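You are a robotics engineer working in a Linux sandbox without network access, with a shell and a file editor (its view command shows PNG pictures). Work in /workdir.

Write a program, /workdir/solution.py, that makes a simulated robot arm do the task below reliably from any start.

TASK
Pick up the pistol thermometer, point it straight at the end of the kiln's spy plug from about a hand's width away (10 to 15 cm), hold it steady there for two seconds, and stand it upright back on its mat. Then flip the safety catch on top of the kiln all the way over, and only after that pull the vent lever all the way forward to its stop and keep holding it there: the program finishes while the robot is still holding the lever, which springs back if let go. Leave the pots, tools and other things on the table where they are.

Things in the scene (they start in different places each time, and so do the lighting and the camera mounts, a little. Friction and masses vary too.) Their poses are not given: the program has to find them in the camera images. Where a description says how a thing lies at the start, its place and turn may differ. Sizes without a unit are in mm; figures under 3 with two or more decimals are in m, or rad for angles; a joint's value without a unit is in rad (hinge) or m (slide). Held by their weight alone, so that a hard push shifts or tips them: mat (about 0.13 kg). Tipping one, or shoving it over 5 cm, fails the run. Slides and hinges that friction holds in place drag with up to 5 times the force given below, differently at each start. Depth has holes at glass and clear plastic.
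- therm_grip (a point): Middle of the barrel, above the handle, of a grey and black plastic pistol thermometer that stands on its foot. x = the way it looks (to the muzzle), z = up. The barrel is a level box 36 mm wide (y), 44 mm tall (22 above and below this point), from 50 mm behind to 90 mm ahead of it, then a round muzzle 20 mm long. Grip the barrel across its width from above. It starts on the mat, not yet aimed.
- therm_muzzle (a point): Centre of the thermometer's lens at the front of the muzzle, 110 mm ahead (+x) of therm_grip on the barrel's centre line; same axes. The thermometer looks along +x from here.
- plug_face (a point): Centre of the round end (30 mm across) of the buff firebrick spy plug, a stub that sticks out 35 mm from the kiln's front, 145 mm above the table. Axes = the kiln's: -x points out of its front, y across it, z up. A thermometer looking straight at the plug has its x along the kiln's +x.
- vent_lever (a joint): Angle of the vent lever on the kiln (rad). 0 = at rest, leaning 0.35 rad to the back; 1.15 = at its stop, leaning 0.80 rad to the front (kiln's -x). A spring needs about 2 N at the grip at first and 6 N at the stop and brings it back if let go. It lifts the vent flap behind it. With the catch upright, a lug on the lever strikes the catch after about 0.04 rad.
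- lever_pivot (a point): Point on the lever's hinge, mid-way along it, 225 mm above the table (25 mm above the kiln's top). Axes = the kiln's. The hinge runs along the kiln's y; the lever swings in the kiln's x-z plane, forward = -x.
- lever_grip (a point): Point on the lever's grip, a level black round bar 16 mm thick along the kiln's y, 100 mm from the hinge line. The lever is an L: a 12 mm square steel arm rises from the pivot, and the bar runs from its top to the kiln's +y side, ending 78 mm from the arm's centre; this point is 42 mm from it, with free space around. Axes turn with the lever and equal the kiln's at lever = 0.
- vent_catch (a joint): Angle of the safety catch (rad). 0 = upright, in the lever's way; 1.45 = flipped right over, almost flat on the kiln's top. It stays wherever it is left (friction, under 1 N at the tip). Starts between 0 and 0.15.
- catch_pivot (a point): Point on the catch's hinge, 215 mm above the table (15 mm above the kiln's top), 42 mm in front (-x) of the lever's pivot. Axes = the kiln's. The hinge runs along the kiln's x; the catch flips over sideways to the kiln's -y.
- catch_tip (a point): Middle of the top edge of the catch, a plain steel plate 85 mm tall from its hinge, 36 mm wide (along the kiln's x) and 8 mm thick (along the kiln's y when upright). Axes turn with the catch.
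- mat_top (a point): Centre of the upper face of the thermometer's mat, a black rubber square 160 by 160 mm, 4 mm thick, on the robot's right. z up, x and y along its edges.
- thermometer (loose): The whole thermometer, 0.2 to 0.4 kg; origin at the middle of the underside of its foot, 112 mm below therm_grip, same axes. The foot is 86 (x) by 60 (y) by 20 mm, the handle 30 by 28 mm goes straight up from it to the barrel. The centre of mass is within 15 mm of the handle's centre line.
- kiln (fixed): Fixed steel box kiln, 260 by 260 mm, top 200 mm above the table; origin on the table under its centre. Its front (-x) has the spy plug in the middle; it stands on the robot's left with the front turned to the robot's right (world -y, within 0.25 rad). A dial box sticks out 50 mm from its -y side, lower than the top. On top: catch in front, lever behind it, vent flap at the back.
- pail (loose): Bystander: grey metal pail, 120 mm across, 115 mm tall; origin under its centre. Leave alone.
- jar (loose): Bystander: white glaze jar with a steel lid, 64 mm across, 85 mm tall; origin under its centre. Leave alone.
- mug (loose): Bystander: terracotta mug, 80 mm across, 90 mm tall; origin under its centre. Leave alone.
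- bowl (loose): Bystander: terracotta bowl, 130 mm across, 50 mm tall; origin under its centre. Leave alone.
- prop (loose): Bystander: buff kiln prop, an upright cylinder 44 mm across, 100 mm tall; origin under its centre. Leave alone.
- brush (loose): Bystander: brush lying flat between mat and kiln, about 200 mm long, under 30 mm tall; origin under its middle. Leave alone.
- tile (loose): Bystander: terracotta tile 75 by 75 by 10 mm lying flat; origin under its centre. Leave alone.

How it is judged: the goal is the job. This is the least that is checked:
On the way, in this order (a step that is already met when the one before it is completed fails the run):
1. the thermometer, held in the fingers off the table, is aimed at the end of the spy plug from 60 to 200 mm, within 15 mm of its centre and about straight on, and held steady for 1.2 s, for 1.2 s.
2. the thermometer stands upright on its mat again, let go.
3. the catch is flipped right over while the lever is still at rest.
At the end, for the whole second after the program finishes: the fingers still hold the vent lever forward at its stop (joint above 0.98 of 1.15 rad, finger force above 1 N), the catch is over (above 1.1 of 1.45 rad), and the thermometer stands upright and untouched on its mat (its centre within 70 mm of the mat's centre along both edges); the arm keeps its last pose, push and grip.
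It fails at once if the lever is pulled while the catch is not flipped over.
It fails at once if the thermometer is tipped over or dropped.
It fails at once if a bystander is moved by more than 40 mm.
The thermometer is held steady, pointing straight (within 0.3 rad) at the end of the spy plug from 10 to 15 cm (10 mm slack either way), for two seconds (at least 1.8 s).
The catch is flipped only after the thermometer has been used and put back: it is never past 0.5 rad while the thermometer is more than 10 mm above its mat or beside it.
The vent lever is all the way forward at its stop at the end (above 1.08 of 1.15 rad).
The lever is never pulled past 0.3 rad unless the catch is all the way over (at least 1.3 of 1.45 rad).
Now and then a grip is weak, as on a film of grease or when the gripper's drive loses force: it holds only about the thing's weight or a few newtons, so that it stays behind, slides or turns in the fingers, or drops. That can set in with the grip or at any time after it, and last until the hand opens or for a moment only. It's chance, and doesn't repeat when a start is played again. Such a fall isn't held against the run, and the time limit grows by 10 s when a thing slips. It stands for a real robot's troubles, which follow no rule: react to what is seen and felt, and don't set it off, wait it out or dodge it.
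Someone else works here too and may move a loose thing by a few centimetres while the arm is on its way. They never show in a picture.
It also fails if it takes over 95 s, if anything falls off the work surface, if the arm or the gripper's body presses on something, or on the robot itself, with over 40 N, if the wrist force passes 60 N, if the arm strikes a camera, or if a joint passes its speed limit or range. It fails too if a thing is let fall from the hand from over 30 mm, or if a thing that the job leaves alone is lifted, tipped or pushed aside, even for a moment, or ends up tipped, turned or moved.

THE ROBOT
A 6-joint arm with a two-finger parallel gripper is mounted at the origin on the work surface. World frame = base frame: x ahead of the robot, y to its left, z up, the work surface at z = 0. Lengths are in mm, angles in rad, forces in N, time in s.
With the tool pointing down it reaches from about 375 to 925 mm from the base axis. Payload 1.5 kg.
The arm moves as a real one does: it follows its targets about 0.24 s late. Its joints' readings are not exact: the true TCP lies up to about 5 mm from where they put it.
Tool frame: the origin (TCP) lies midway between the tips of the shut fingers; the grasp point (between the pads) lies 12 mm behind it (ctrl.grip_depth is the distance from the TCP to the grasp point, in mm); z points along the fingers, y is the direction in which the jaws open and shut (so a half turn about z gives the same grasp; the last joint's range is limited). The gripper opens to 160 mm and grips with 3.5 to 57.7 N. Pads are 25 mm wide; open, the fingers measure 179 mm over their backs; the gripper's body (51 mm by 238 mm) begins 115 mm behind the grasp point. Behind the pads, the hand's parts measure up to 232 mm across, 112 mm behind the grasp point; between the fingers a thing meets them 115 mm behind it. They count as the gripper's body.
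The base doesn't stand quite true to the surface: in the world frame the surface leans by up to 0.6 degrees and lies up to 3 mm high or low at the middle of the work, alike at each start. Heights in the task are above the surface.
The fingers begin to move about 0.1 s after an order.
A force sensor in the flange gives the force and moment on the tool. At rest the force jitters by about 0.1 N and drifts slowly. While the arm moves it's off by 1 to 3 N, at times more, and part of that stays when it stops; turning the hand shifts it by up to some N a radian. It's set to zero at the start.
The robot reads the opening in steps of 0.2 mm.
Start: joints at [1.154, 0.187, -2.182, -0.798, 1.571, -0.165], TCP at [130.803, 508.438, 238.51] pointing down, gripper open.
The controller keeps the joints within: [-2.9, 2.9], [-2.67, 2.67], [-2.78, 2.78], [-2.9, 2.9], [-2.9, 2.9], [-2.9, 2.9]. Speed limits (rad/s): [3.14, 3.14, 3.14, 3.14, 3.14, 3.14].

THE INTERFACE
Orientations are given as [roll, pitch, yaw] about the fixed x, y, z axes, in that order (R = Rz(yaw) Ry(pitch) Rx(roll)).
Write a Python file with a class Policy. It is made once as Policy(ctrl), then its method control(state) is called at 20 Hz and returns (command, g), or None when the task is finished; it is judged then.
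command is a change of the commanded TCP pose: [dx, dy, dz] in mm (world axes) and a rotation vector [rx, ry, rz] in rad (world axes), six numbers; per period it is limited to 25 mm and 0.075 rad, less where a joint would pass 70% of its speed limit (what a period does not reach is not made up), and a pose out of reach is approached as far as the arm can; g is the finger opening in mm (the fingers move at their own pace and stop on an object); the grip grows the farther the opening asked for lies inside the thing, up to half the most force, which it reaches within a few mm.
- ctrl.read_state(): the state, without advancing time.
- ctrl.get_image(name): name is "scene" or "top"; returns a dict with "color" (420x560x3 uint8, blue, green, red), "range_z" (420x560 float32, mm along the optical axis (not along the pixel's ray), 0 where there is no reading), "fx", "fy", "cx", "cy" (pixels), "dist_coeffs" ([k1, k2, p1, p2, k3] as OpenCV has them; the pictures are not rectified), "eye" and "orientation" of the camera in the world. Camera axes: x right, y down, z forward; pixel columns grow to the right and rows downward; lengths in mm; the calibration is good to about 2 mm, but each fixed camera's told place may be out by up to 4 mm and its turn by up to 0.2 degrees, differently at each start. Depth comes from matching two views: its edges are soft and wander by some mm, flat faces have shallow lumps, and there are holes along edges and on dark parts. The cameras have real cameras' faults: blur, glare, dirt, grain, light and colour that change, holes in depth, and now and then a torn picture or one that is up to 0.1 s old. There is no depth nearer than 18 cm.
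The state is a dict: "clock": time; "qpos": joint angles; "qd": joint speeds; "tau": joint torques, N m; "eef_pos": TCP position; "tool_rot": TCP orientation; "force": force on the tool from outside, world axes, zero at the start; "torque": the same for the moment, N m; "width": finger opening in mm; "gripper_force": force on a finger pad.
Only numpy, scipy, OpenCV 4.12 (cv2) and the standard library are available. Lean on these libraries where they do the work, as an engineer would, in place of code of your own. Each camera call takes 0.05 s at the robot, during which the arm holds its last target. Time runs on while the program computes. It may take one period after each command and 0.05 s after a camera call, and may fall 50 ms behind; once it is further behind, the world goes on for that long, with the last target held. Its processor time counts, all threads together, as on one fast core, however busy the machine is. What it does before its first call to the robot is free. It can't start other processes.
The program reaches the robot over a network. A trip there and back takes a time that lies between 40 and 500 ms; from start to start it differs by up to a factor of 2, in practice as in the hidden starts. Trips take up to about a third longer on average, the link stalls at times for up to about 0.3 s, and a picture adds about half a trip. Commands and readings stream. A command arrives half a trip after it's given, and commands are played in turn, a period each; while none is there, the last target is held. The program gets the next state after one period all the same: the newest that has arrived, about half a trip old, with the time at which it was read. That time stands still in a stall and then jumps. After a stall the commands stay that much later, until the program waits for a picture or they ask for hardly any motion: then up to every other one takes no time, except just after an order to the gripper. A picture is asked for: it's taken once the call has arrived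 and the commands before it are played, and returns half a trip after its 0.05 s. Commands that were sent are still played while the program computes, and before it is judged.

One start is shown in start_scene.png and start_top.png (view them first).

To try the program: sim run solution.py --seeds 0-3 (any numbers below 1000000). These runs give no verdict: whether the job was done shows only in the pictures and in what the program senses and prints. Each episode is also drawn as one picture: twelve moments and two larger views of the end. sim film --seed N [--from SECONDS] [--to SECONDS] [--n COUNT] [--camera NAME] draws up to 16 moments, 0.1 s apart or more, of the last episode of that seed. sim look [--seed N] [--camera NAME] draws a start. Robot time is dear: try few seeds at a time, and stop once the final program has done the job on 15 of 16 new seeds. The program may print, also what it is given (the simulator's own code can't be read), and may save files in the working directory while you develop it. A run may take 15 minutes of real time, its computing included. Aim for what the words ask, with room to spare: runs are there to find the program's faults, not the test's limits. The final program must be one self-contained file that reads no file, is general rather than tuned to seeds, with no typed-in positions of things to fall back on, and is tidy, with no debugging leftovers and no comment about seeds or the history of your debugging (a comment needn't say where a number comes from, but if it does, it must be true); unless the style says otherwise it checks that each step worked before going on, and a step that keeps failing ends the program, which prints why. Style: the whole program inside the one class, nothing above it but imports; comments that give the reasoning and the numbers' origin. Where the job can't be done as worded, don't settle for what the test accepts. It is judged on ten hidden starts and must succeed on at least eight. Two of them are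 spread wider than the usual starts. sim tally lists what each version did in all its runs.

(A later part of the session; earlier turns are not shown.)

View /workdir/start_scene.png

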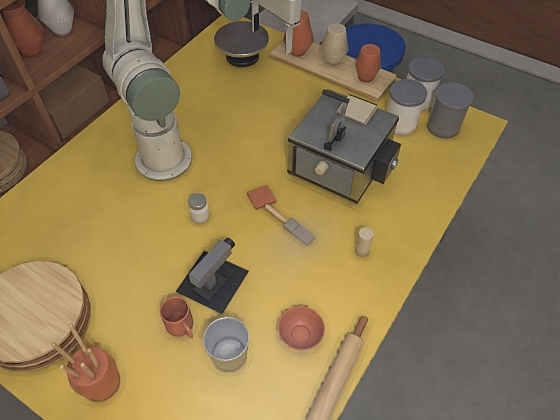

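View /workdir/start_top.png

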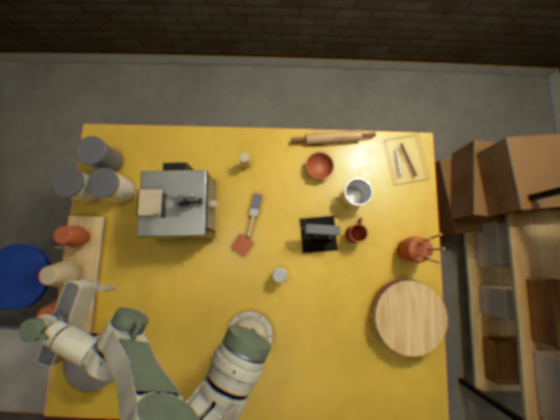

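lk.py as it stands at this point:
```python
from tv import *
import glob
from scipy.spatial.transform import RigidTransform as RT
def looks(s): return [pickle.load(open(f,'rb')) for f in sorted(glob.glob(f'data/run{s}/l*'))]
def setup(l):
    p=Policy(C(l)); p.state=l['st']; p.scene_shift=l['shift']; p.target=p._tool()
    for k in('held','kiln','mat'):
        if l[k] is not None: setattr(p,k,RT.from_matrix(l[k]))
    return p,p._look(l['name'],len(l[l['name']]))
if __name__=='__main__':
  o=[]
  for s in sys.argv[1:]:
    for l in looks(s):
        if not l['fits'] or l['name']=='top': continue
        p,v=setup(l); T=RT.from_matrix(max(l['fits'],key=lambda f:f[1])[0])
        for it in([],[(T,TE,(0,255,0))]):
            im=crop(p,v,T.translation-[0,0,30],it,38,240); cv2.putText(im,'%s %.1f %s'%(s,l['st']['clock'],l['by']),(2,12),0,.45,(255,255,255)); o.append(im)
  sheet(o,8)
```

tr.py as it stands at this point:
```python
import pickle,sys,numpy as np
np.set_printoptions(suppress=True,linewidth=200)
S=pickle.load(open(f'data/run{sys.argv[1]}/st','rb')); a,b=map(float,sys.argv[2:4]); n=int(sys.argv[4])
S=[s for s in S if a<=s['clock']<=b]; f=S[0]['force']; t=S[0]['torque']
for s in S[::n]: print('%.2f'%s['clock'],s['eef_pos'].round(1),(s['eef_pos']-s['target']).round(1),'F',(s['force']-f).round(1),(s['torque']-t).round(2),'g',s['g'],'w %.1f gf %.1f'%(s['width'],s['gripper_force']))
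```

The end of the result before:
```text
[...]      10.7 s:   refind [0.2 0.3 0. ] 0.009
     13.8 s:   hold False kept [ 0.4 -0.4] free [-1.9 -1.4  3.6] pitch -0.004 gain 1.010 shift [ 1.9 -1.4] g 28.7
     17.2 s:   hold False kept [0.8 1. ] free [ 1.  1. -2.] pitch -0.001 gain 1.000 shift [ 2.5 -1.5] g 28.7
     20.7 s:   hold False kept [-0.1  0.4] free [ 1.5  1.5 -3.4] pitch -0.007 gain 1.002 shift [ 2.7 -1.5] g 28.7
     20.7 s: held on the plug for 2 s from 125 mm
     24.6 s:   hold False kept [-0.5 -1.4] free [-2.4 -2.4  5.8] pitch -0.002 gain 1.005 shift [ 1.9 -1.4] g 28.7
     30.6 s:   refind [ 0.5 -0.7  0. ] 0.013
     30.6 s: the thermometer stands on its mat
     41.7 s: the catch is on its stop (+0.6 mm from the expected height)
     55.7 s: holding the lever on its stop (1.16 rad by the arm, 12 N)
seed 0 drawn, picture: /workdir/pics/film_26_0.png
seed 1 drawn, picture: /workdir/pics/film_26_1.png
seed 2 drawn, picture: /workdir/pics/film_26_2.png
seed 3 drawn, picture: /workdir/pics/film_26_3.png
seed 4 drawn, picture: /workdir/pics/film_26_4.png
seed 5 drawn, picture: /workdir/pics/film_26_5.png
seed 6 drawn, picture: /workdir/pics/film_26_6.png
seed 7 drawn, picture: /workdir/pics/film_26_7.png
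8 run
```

View /workdir/pics/film_26_5.png

```bash
cd /workdir; cat > aimv.py <<'E'
from lk import *
o=[]
for s in sys.argv[1:]:
    L=looks(s); H=[l for l in L if l['by']=='_see_slip']
    p,v=setup(H[-2]); T=p._tool()*p.held
    F,_=p._fit_thermometer(v,T,(5,6,0,0,0,.05))
    print(s,'plug in freely fitted therm frame',(F.inv().apply(p.kiln.apply(p.PLUG))-[110,0,0]).round(1))
    o.append(crop(p,v,T.apply([90,0,0]),[(T,[((110,0,0),(235,0,0))],(0,0,255))],58,450))
    p,v=setup(L[-2]); o.append(crop(p,v,p.kiln.apply([-80,0,250]),[],48,450))
sheet(o,4)
E
python3 aimv.py 0 1 2 3 4 5 6 7; python3 tr.py 5 36 43.5 5;echo; python3 tr.py 5 47 57 6
```

View /workdir/a.png

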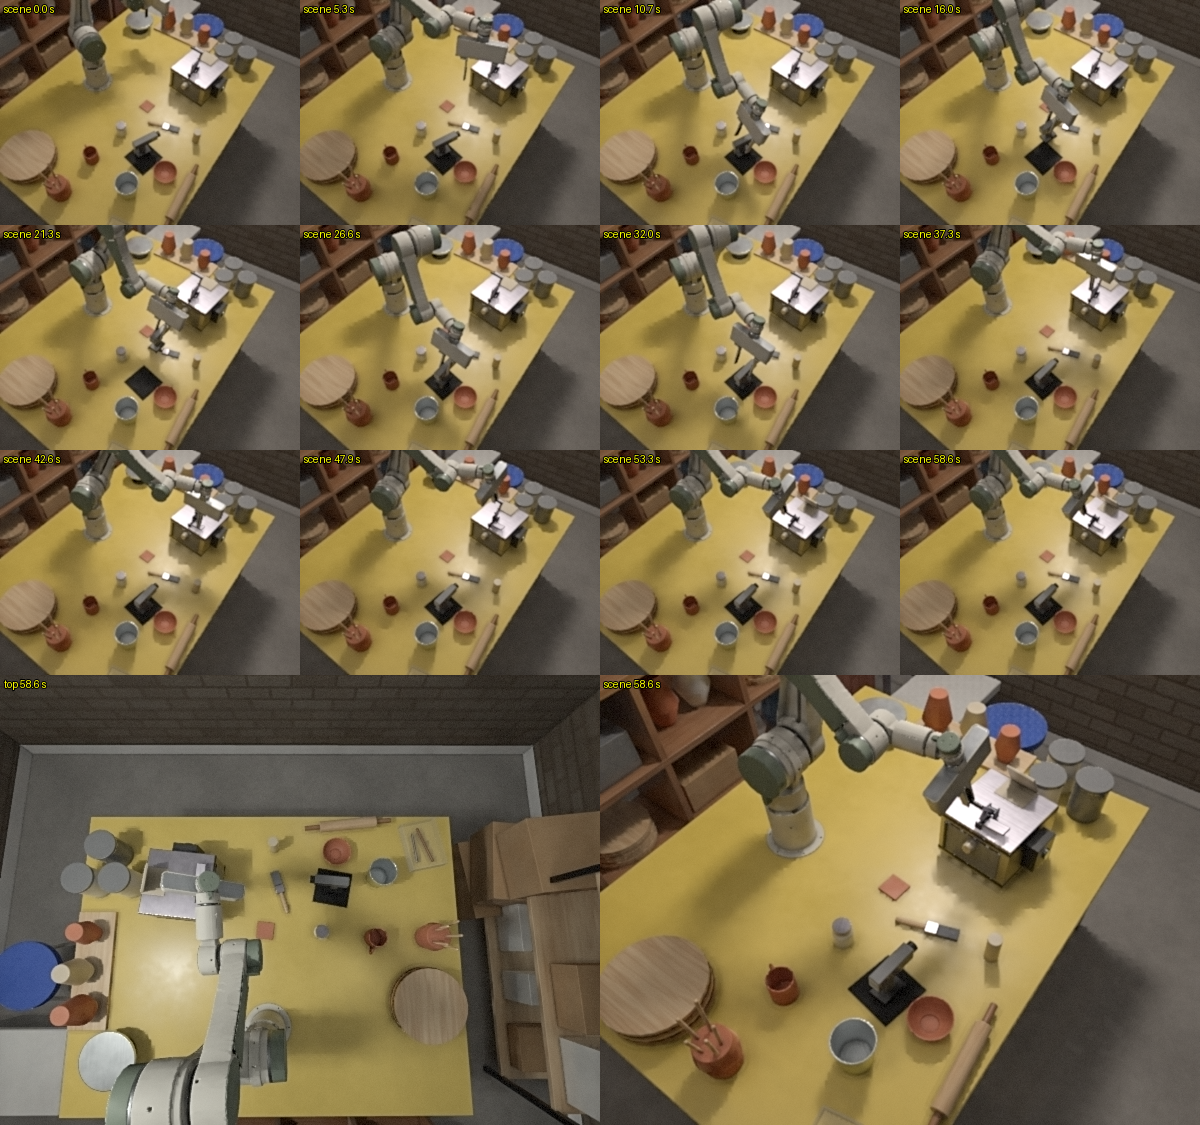

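```text
0 plug in freely fitted therm frame [124.6   0.2   0. ]
1 plug in freely fitted therm frame [126.    0.2   0. ]
2 plug in freely fitted therm frame [125.4   3.    0. ]
3 plug in freely fitted therm frame [124.7  -9.1   0. ]
4 plug in freely fitted therm frame [124.8  -0.3   0. ]
5 plug in freely fitted therm frame [126.3   1.8   0. ]
6 plug in freely fitted therm frame [125.1  -3.3  -0. ]
7 plug in freely fitted therm frame [125.2  -3.1  -0. ]
36.03 [544.8 244.8 284. ] [ 0.5 -0.1  1.5] F [0. 0. 0.] [0. 0. 0.] g 0 w 0.5 gf 0.0
36.28 [544.5 245.  283. ] [-1.9  0.2  0.4] F [0.4 0.  0. ] [ 0.01 -0.    0.02] g 0 w 0.5 gf 0.0
36.53 [544.9 245.1 281.9] [-11.6   1.5  -0.6] F [-0.4 -0.2 -0.3] [-0.04  0.02 -0.  ] g 0 w 0.5 gf 0.0
36.78 [553.3 244.6 282.4] [-11.8   1.9   0. ] F [-0.6 -0.3 -0.4] [-0.02  0.04  0.  ] g 0 w 0.5 gf 0.0
37.03 [562.7 243.  282.2] [-5.4  0.6 -0.3] F [-0.5 -0.1  0.1] [-0.03  0.02  0.01] g 0 w 0.5 gf 0.0
37.28 [566.9 242.6 282.4] [-10.5   1.2   0.4] F [-0.7 -0.2  0.1] [0.   0.06 0.03] g 0 w 0.5 gf 0.0
37.53 [574.2 241.9 282.2] [-14.1   1.6   2.4] F [-3.1 -0.8  2.5] [-0.2   0.79 -0.04] g 0 w 0.5 gf 1.7
37.78 [585.  240.7 280.2] [-13.7   1.5   4.7] F [-3.8 -0.4  2.1] [-0.16  0.75 -0.01] g 0 w 0.5 gf 1.7
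38.03 [595.3 239.6 276.5] [-12.9   1.4   6.8] F [-3.2 -0.2  1.6] [-0.12  0.67 -0.  ] g 0 w 0.5 gf 1.6
38.28 [605.  238.5 271. ] [-11.6   1.2   8.8] F [-3.3 -1.2  1.3] [-0.15  0.74 -0.01] g 0 w 0.5 gf 1.6
38.53 [613.6 237.5 263.9] [-10.    1.   10.5] F [-3.9 -0.7  0.9] [-0.14  0.85 -0.01] g 0 w 0.5 gf 1.5
38.78 [621.3 236.9 255.8] [-7.5  0.9 12. ] F [-3.8 -0.4  0.8] [-0.11  0.87 -0.01] g 0 w 0.5 gf 1.5
39.03 [627.3 236.4 246.9] [-3.3  0.6  7.5] F [-3.4 -0.1  1.4] [-0.03  0.79 -0.  ] g 0 w 0.5 gf 1.4
39.28 [630.  236.1 240.7] [-0.7  0.3  1.5] F [-3.3 -0.5  1.6] [ 0.04  0.77 -0.01] g 0 w 0.5 gf 1.4
39.53 [630.8 236.  239.9] [-0.   0.2  1.7] F [-3.   0.4  1.9] [0.05 0.72 0.  ] g 0 w 0.5 gf 1.3
39.78 [631.3 235.9 239.1] [0.3 0.2 1.9] F [-3.2  0.3  2. ] [0.06 0.71 0.01] g 0 w 0.5 gf 1.3
40.03 [631.6 235.9 238.2] [0.5 0.1 2. ] F [-2.2  0.5  2.2] [0.09 0.45 0.02] g 0 w 0.5 gf 1.4
40.28 [631.8 235.8 237.3] [0.6 0.1 2. ] F [-0.6  0.6  2.9] [0.16 0.08 0.01] g 0 w 0.5 gf 1.4
40.53 [632.1 235.8 236.3] [0.6 0.1 2.1] F [0.9 0.6 3.6] [ 0.21 -0.3  -0.  ] g 0 w 0.5 gf 1.4
40.78 [631.9 235.6 235. ] [ 0.3 -0.1  1.7] F [1.7 0.6 3.7] [ 0.19 -0.47  0.  ] g 0 w 0.5 gf 1.5
41.03 [631.8 235.4 233.7] [ 0.1 -0.2  1.5] F [1.8 0.2 4. ] [ 0.12 -0.53  0.01] g 0 w 0.5 gf 1.5
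41.28 [631.9 235.4 232.6] [-0.1 -0.3  1.3] F [2.4 0.2 3.8] [ 0.04 -0.6   0.01] g 0 w 0.5 gf 1.5
41.53 [632.  235.4 231.6] [-0.1 -0.2  1.3] F [ 2.4 -0.3  3.8] [-0.07 -0.6   0.01] g 0 w 0.5 gf 1.5
41.78 [632.1 235.4 230.6] [-0.2 -0.2  1.2] F [ 2.6 -0.9  3.9] [-0.15 -0.59  0.  ] g 0 w 0.5 gf 1.5
42.03 [632.2 235.4 229.6] [-0.2 -0.2  1.3] F [ 2.3 -0.7  3.6] [-0.23 -0.61  0.01] g 0 w 0.5 gf 1.5
42.28 [632.4 235.4 229.2] [-0.1 -0.1  1.8] F [-2.2 -2.2  8.3] [-0.57  0.45 -0.  ] g 0 w 0.5 gf 4.2
42.53 [632.5 235.5 229. ] [-0.1 -0.1 -6.1] F [-6.1 -3.1 12.2] [-0.82  1.38 -0.02] g 0 w 0.5 gf 6.4
42.78 [630.1 235.8 229.3] [ -2.7   0.2 -21.2] F [ 0.2  0.4 -0.5] [ 0.03 -0.01 -0.  ] g 0 w 0.5 gf 0.0
43.03 [632.6 236.1 246. ] [ -0.2   0.5 -16.2] F [0.5 0.  0.4] [-0.02  0.02  0.01] g 60 w 0.5 gf 0.0
43.28 [631.2 235.4 256.2] [ -2.1  -0.3 -73.8] F [-0.4 -0.1 -2. ] [-0.03  0.03 -0.01] g 60 w 24.1 gf 0.0

47.03 [541.8 326.7 315.9] [-0.5 -3.   6.5] F [0. 0. 0.] [0. 0. 0.] g 60 w 60.0 gf 0.0
47.33 [542.6 329.6 310.6] [ 0.3 -0.2  1.2] F [-0.1  0.8  1. ] [ 0.03 -0.01 -0.02] g 60 w 60.0 gf 0.0
47.63 [542.5 329.8 309.8] [ 0.1 -0.   0.3] F [0.  0.8 0.7] [ 0.05 -0.   -0.03] g 16.5 w 59.8 gf 0.0
47.93 [542.6 332.4 311.8] [0.2 2.6 2.4] F [-0.2  5.   4.4] [ 1.3   0.   -0.01] g 16.5 w 17.8 gf 2.7
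48.23 [542.6 332.8 312.1] [0.5 6.  1.7] F [-0.4  5.8  6.4] [1.74 0.06 0.02] g 16.5 w 16.6 gf 3.5
48.53 [542.4 330.8 312.9] [ 1.6 16.  -0.1] F [0.2 6.1 5.8] [ 1.79 -0.12 -0.06] g 16.5 w 16.6 gf 3.6
48.83 [541.3 320.7 316.2] [ 1.9 19.2  2. ] F [-0.9  6.2  8.5] [2.06 0.19 0.08] g 16.5 w 16.6 gf 4.1
49.13 [540.1 308.8 318.8] [ 2.1 20.5  5.2] F [-2.9  6.8 11.1] [2.38 0.69 0.31] g 16.5 w 16.6 gf 4.6
49.43 [539.4 293.5 317.3] [ 2.7 18.2  6.1] F [0.2 4.9 8.6] [ 1.7  -0.   -0.01] g 16.5 w 16.6 gf 3.4
49.73 [537.9 279.6 314.4] [ 2.7 16.9  7.2] F [0.2 4.2 7.6] [ 1.46 -0.09 -0.06] g 16.5 w 16.6 gf 2.9
50.03 [536.4 266.5 309.9] [ 2.4 15.8  8.5] F [0.8 3.9 6.2] [ 1.27 -0.2  -0.11] g 16.5 w 16.6 gf 2.6
50.33 [534.8 254.3 303.9] [ 2.  14.4  9.5] F [0.4 4.2 5.9] [ 1.26 -0.13 -0.08] g 16.5 w 16.6 gf 2.5
50.63 [533.6 243.4 297.3] [1.2 7.3 5.9] F [-0.   4.1  5.9] [ 1.19 -0.06 -0.06] g 16.5 w 16.6 gf 2.4
50.93 [533.1 238.7 294.2] [0.7 2.7 2.9] F [-0.1  3.5  5.7] [ 1.13 -0.05 -0.04] g 16.5 w 16.6 gf 2.3
51.23 [533.  238.1 293.8] [0.7 3.1 3.3] F [0.1 3.3 5.7] [ 1.13 -0.04 -0.04] g 16.5 w 16.6 gf 2.3
51.53 [532.9 237.3 293.1] [0.8 3.1 3.3] F [-0.1  3.5  6. ] [ 1.13 -0.02 -0.03] g 16.5 w 16.6 gf 2.3
51.83 [532.8 236.4 292.3] [0.8 3.1 3.3] F [-0.2  3.6  6. ] [ 1.17 -0.07 -0.06] g 16.5 w 16.6 gf 2.3
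52.13 [532.7 235.5 291.5] [0.8 3.1 3.4] F [-0.2  3.7  6.4] [ 1.15 -0.03 -0.04] g 16.5 w 16.6 gf 2.3
52.43 [532.7 234.6 290.7] [0.8 3.1 3.4] F [0.3 3.2 5.9] [ 1.12 -0.06 -0.05] g 16.5 w 16.6 gf 2.3
52.73 [532.6 233.8 289.9] [0.8 3.1 3.4] F [-0.   3.1  6. ] [ 1.14 -0.03 -0.03] g 16.5 w 16.6 gf 2.3
53.03 [532.5 232.9 289.1] [0.8 3.1 3.4] F [0.  3.6 5.9] [ 1.13 -0.01 -0.02] g 16.5 w 16.6 gf 2.3
53.33 [532.4 232.  288.3] [0.8 3.1 3.4] F [0.5 3.  6.2] [ 1.15 -0.01 -0.03] g 16.5 w 16.6 gf 2.3
53.63 [532.3 231.2 287.5] [0.8 3.  3.4] F [0.1 3.2 6.3] [ 1.15 -0.   -0.03] g 16.5 w 16.6 gf 2.3
53.93 [532.2 230.4 286.6] [0.8 3.  3.4] F [-0.5  3.3  6.7] [ 1.18  0.01 -0.02] g 16.5 w 16.6 gf 2.3
54.23 [532.1 229.5 285.8] [0.8 3.  3.5] F [-0.1  3.2  6.6] [ 1.19 -0.04 -0.04] g 16.5 w 16.6 gf 2.3
54.53 [532.2 229.3 285.3] [0.9 3.5 3.9] F [-0.6  4.   8.1] [1.42 0.13 0.05] g 16.5 w 16.6 gf 2.7
54.83 [532.2 229.3 285.1] [1.1 4.3 4.6] F [-1.3  4.9  8.8] [1.72 0.24 0.08] g 16.5 w 16.6 gf 3.3
55.13 [532.3 229.3 285. ] [1.2 4.9 5.1] F [-1.7  5.   9.8] [1.93 0.35 0.16] g 6 w 16.6 gf 3.8
55.43 [532.4 229.5 285. ] [1.3 5.2 5.2] F [-2.3  6.7 11. ] [2.29 0.43 0.  ] g 6 w 15.7 gf 28.8
55.73 [532.4 229.5 285. ] [1.3 5.2 5.2] F [-3.4  6.1 12.2] [2.36 0.69 0.12] g 6 w 15.7 gf 28.8
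56.03 [532.4 229.5 285. ] [1.3 5.3 5.2] F [-3.2  5.9 12.1] [2.39 0.74 0.13] g 6 w 15.7 gf 28.8
56.33 [532.4 229.5 284.9] [1.4 5.3 5.2] F [-3.7  5.9 12.5] [2.4  0.75 0.15] g 6 w 15.7 gf 28.8
```

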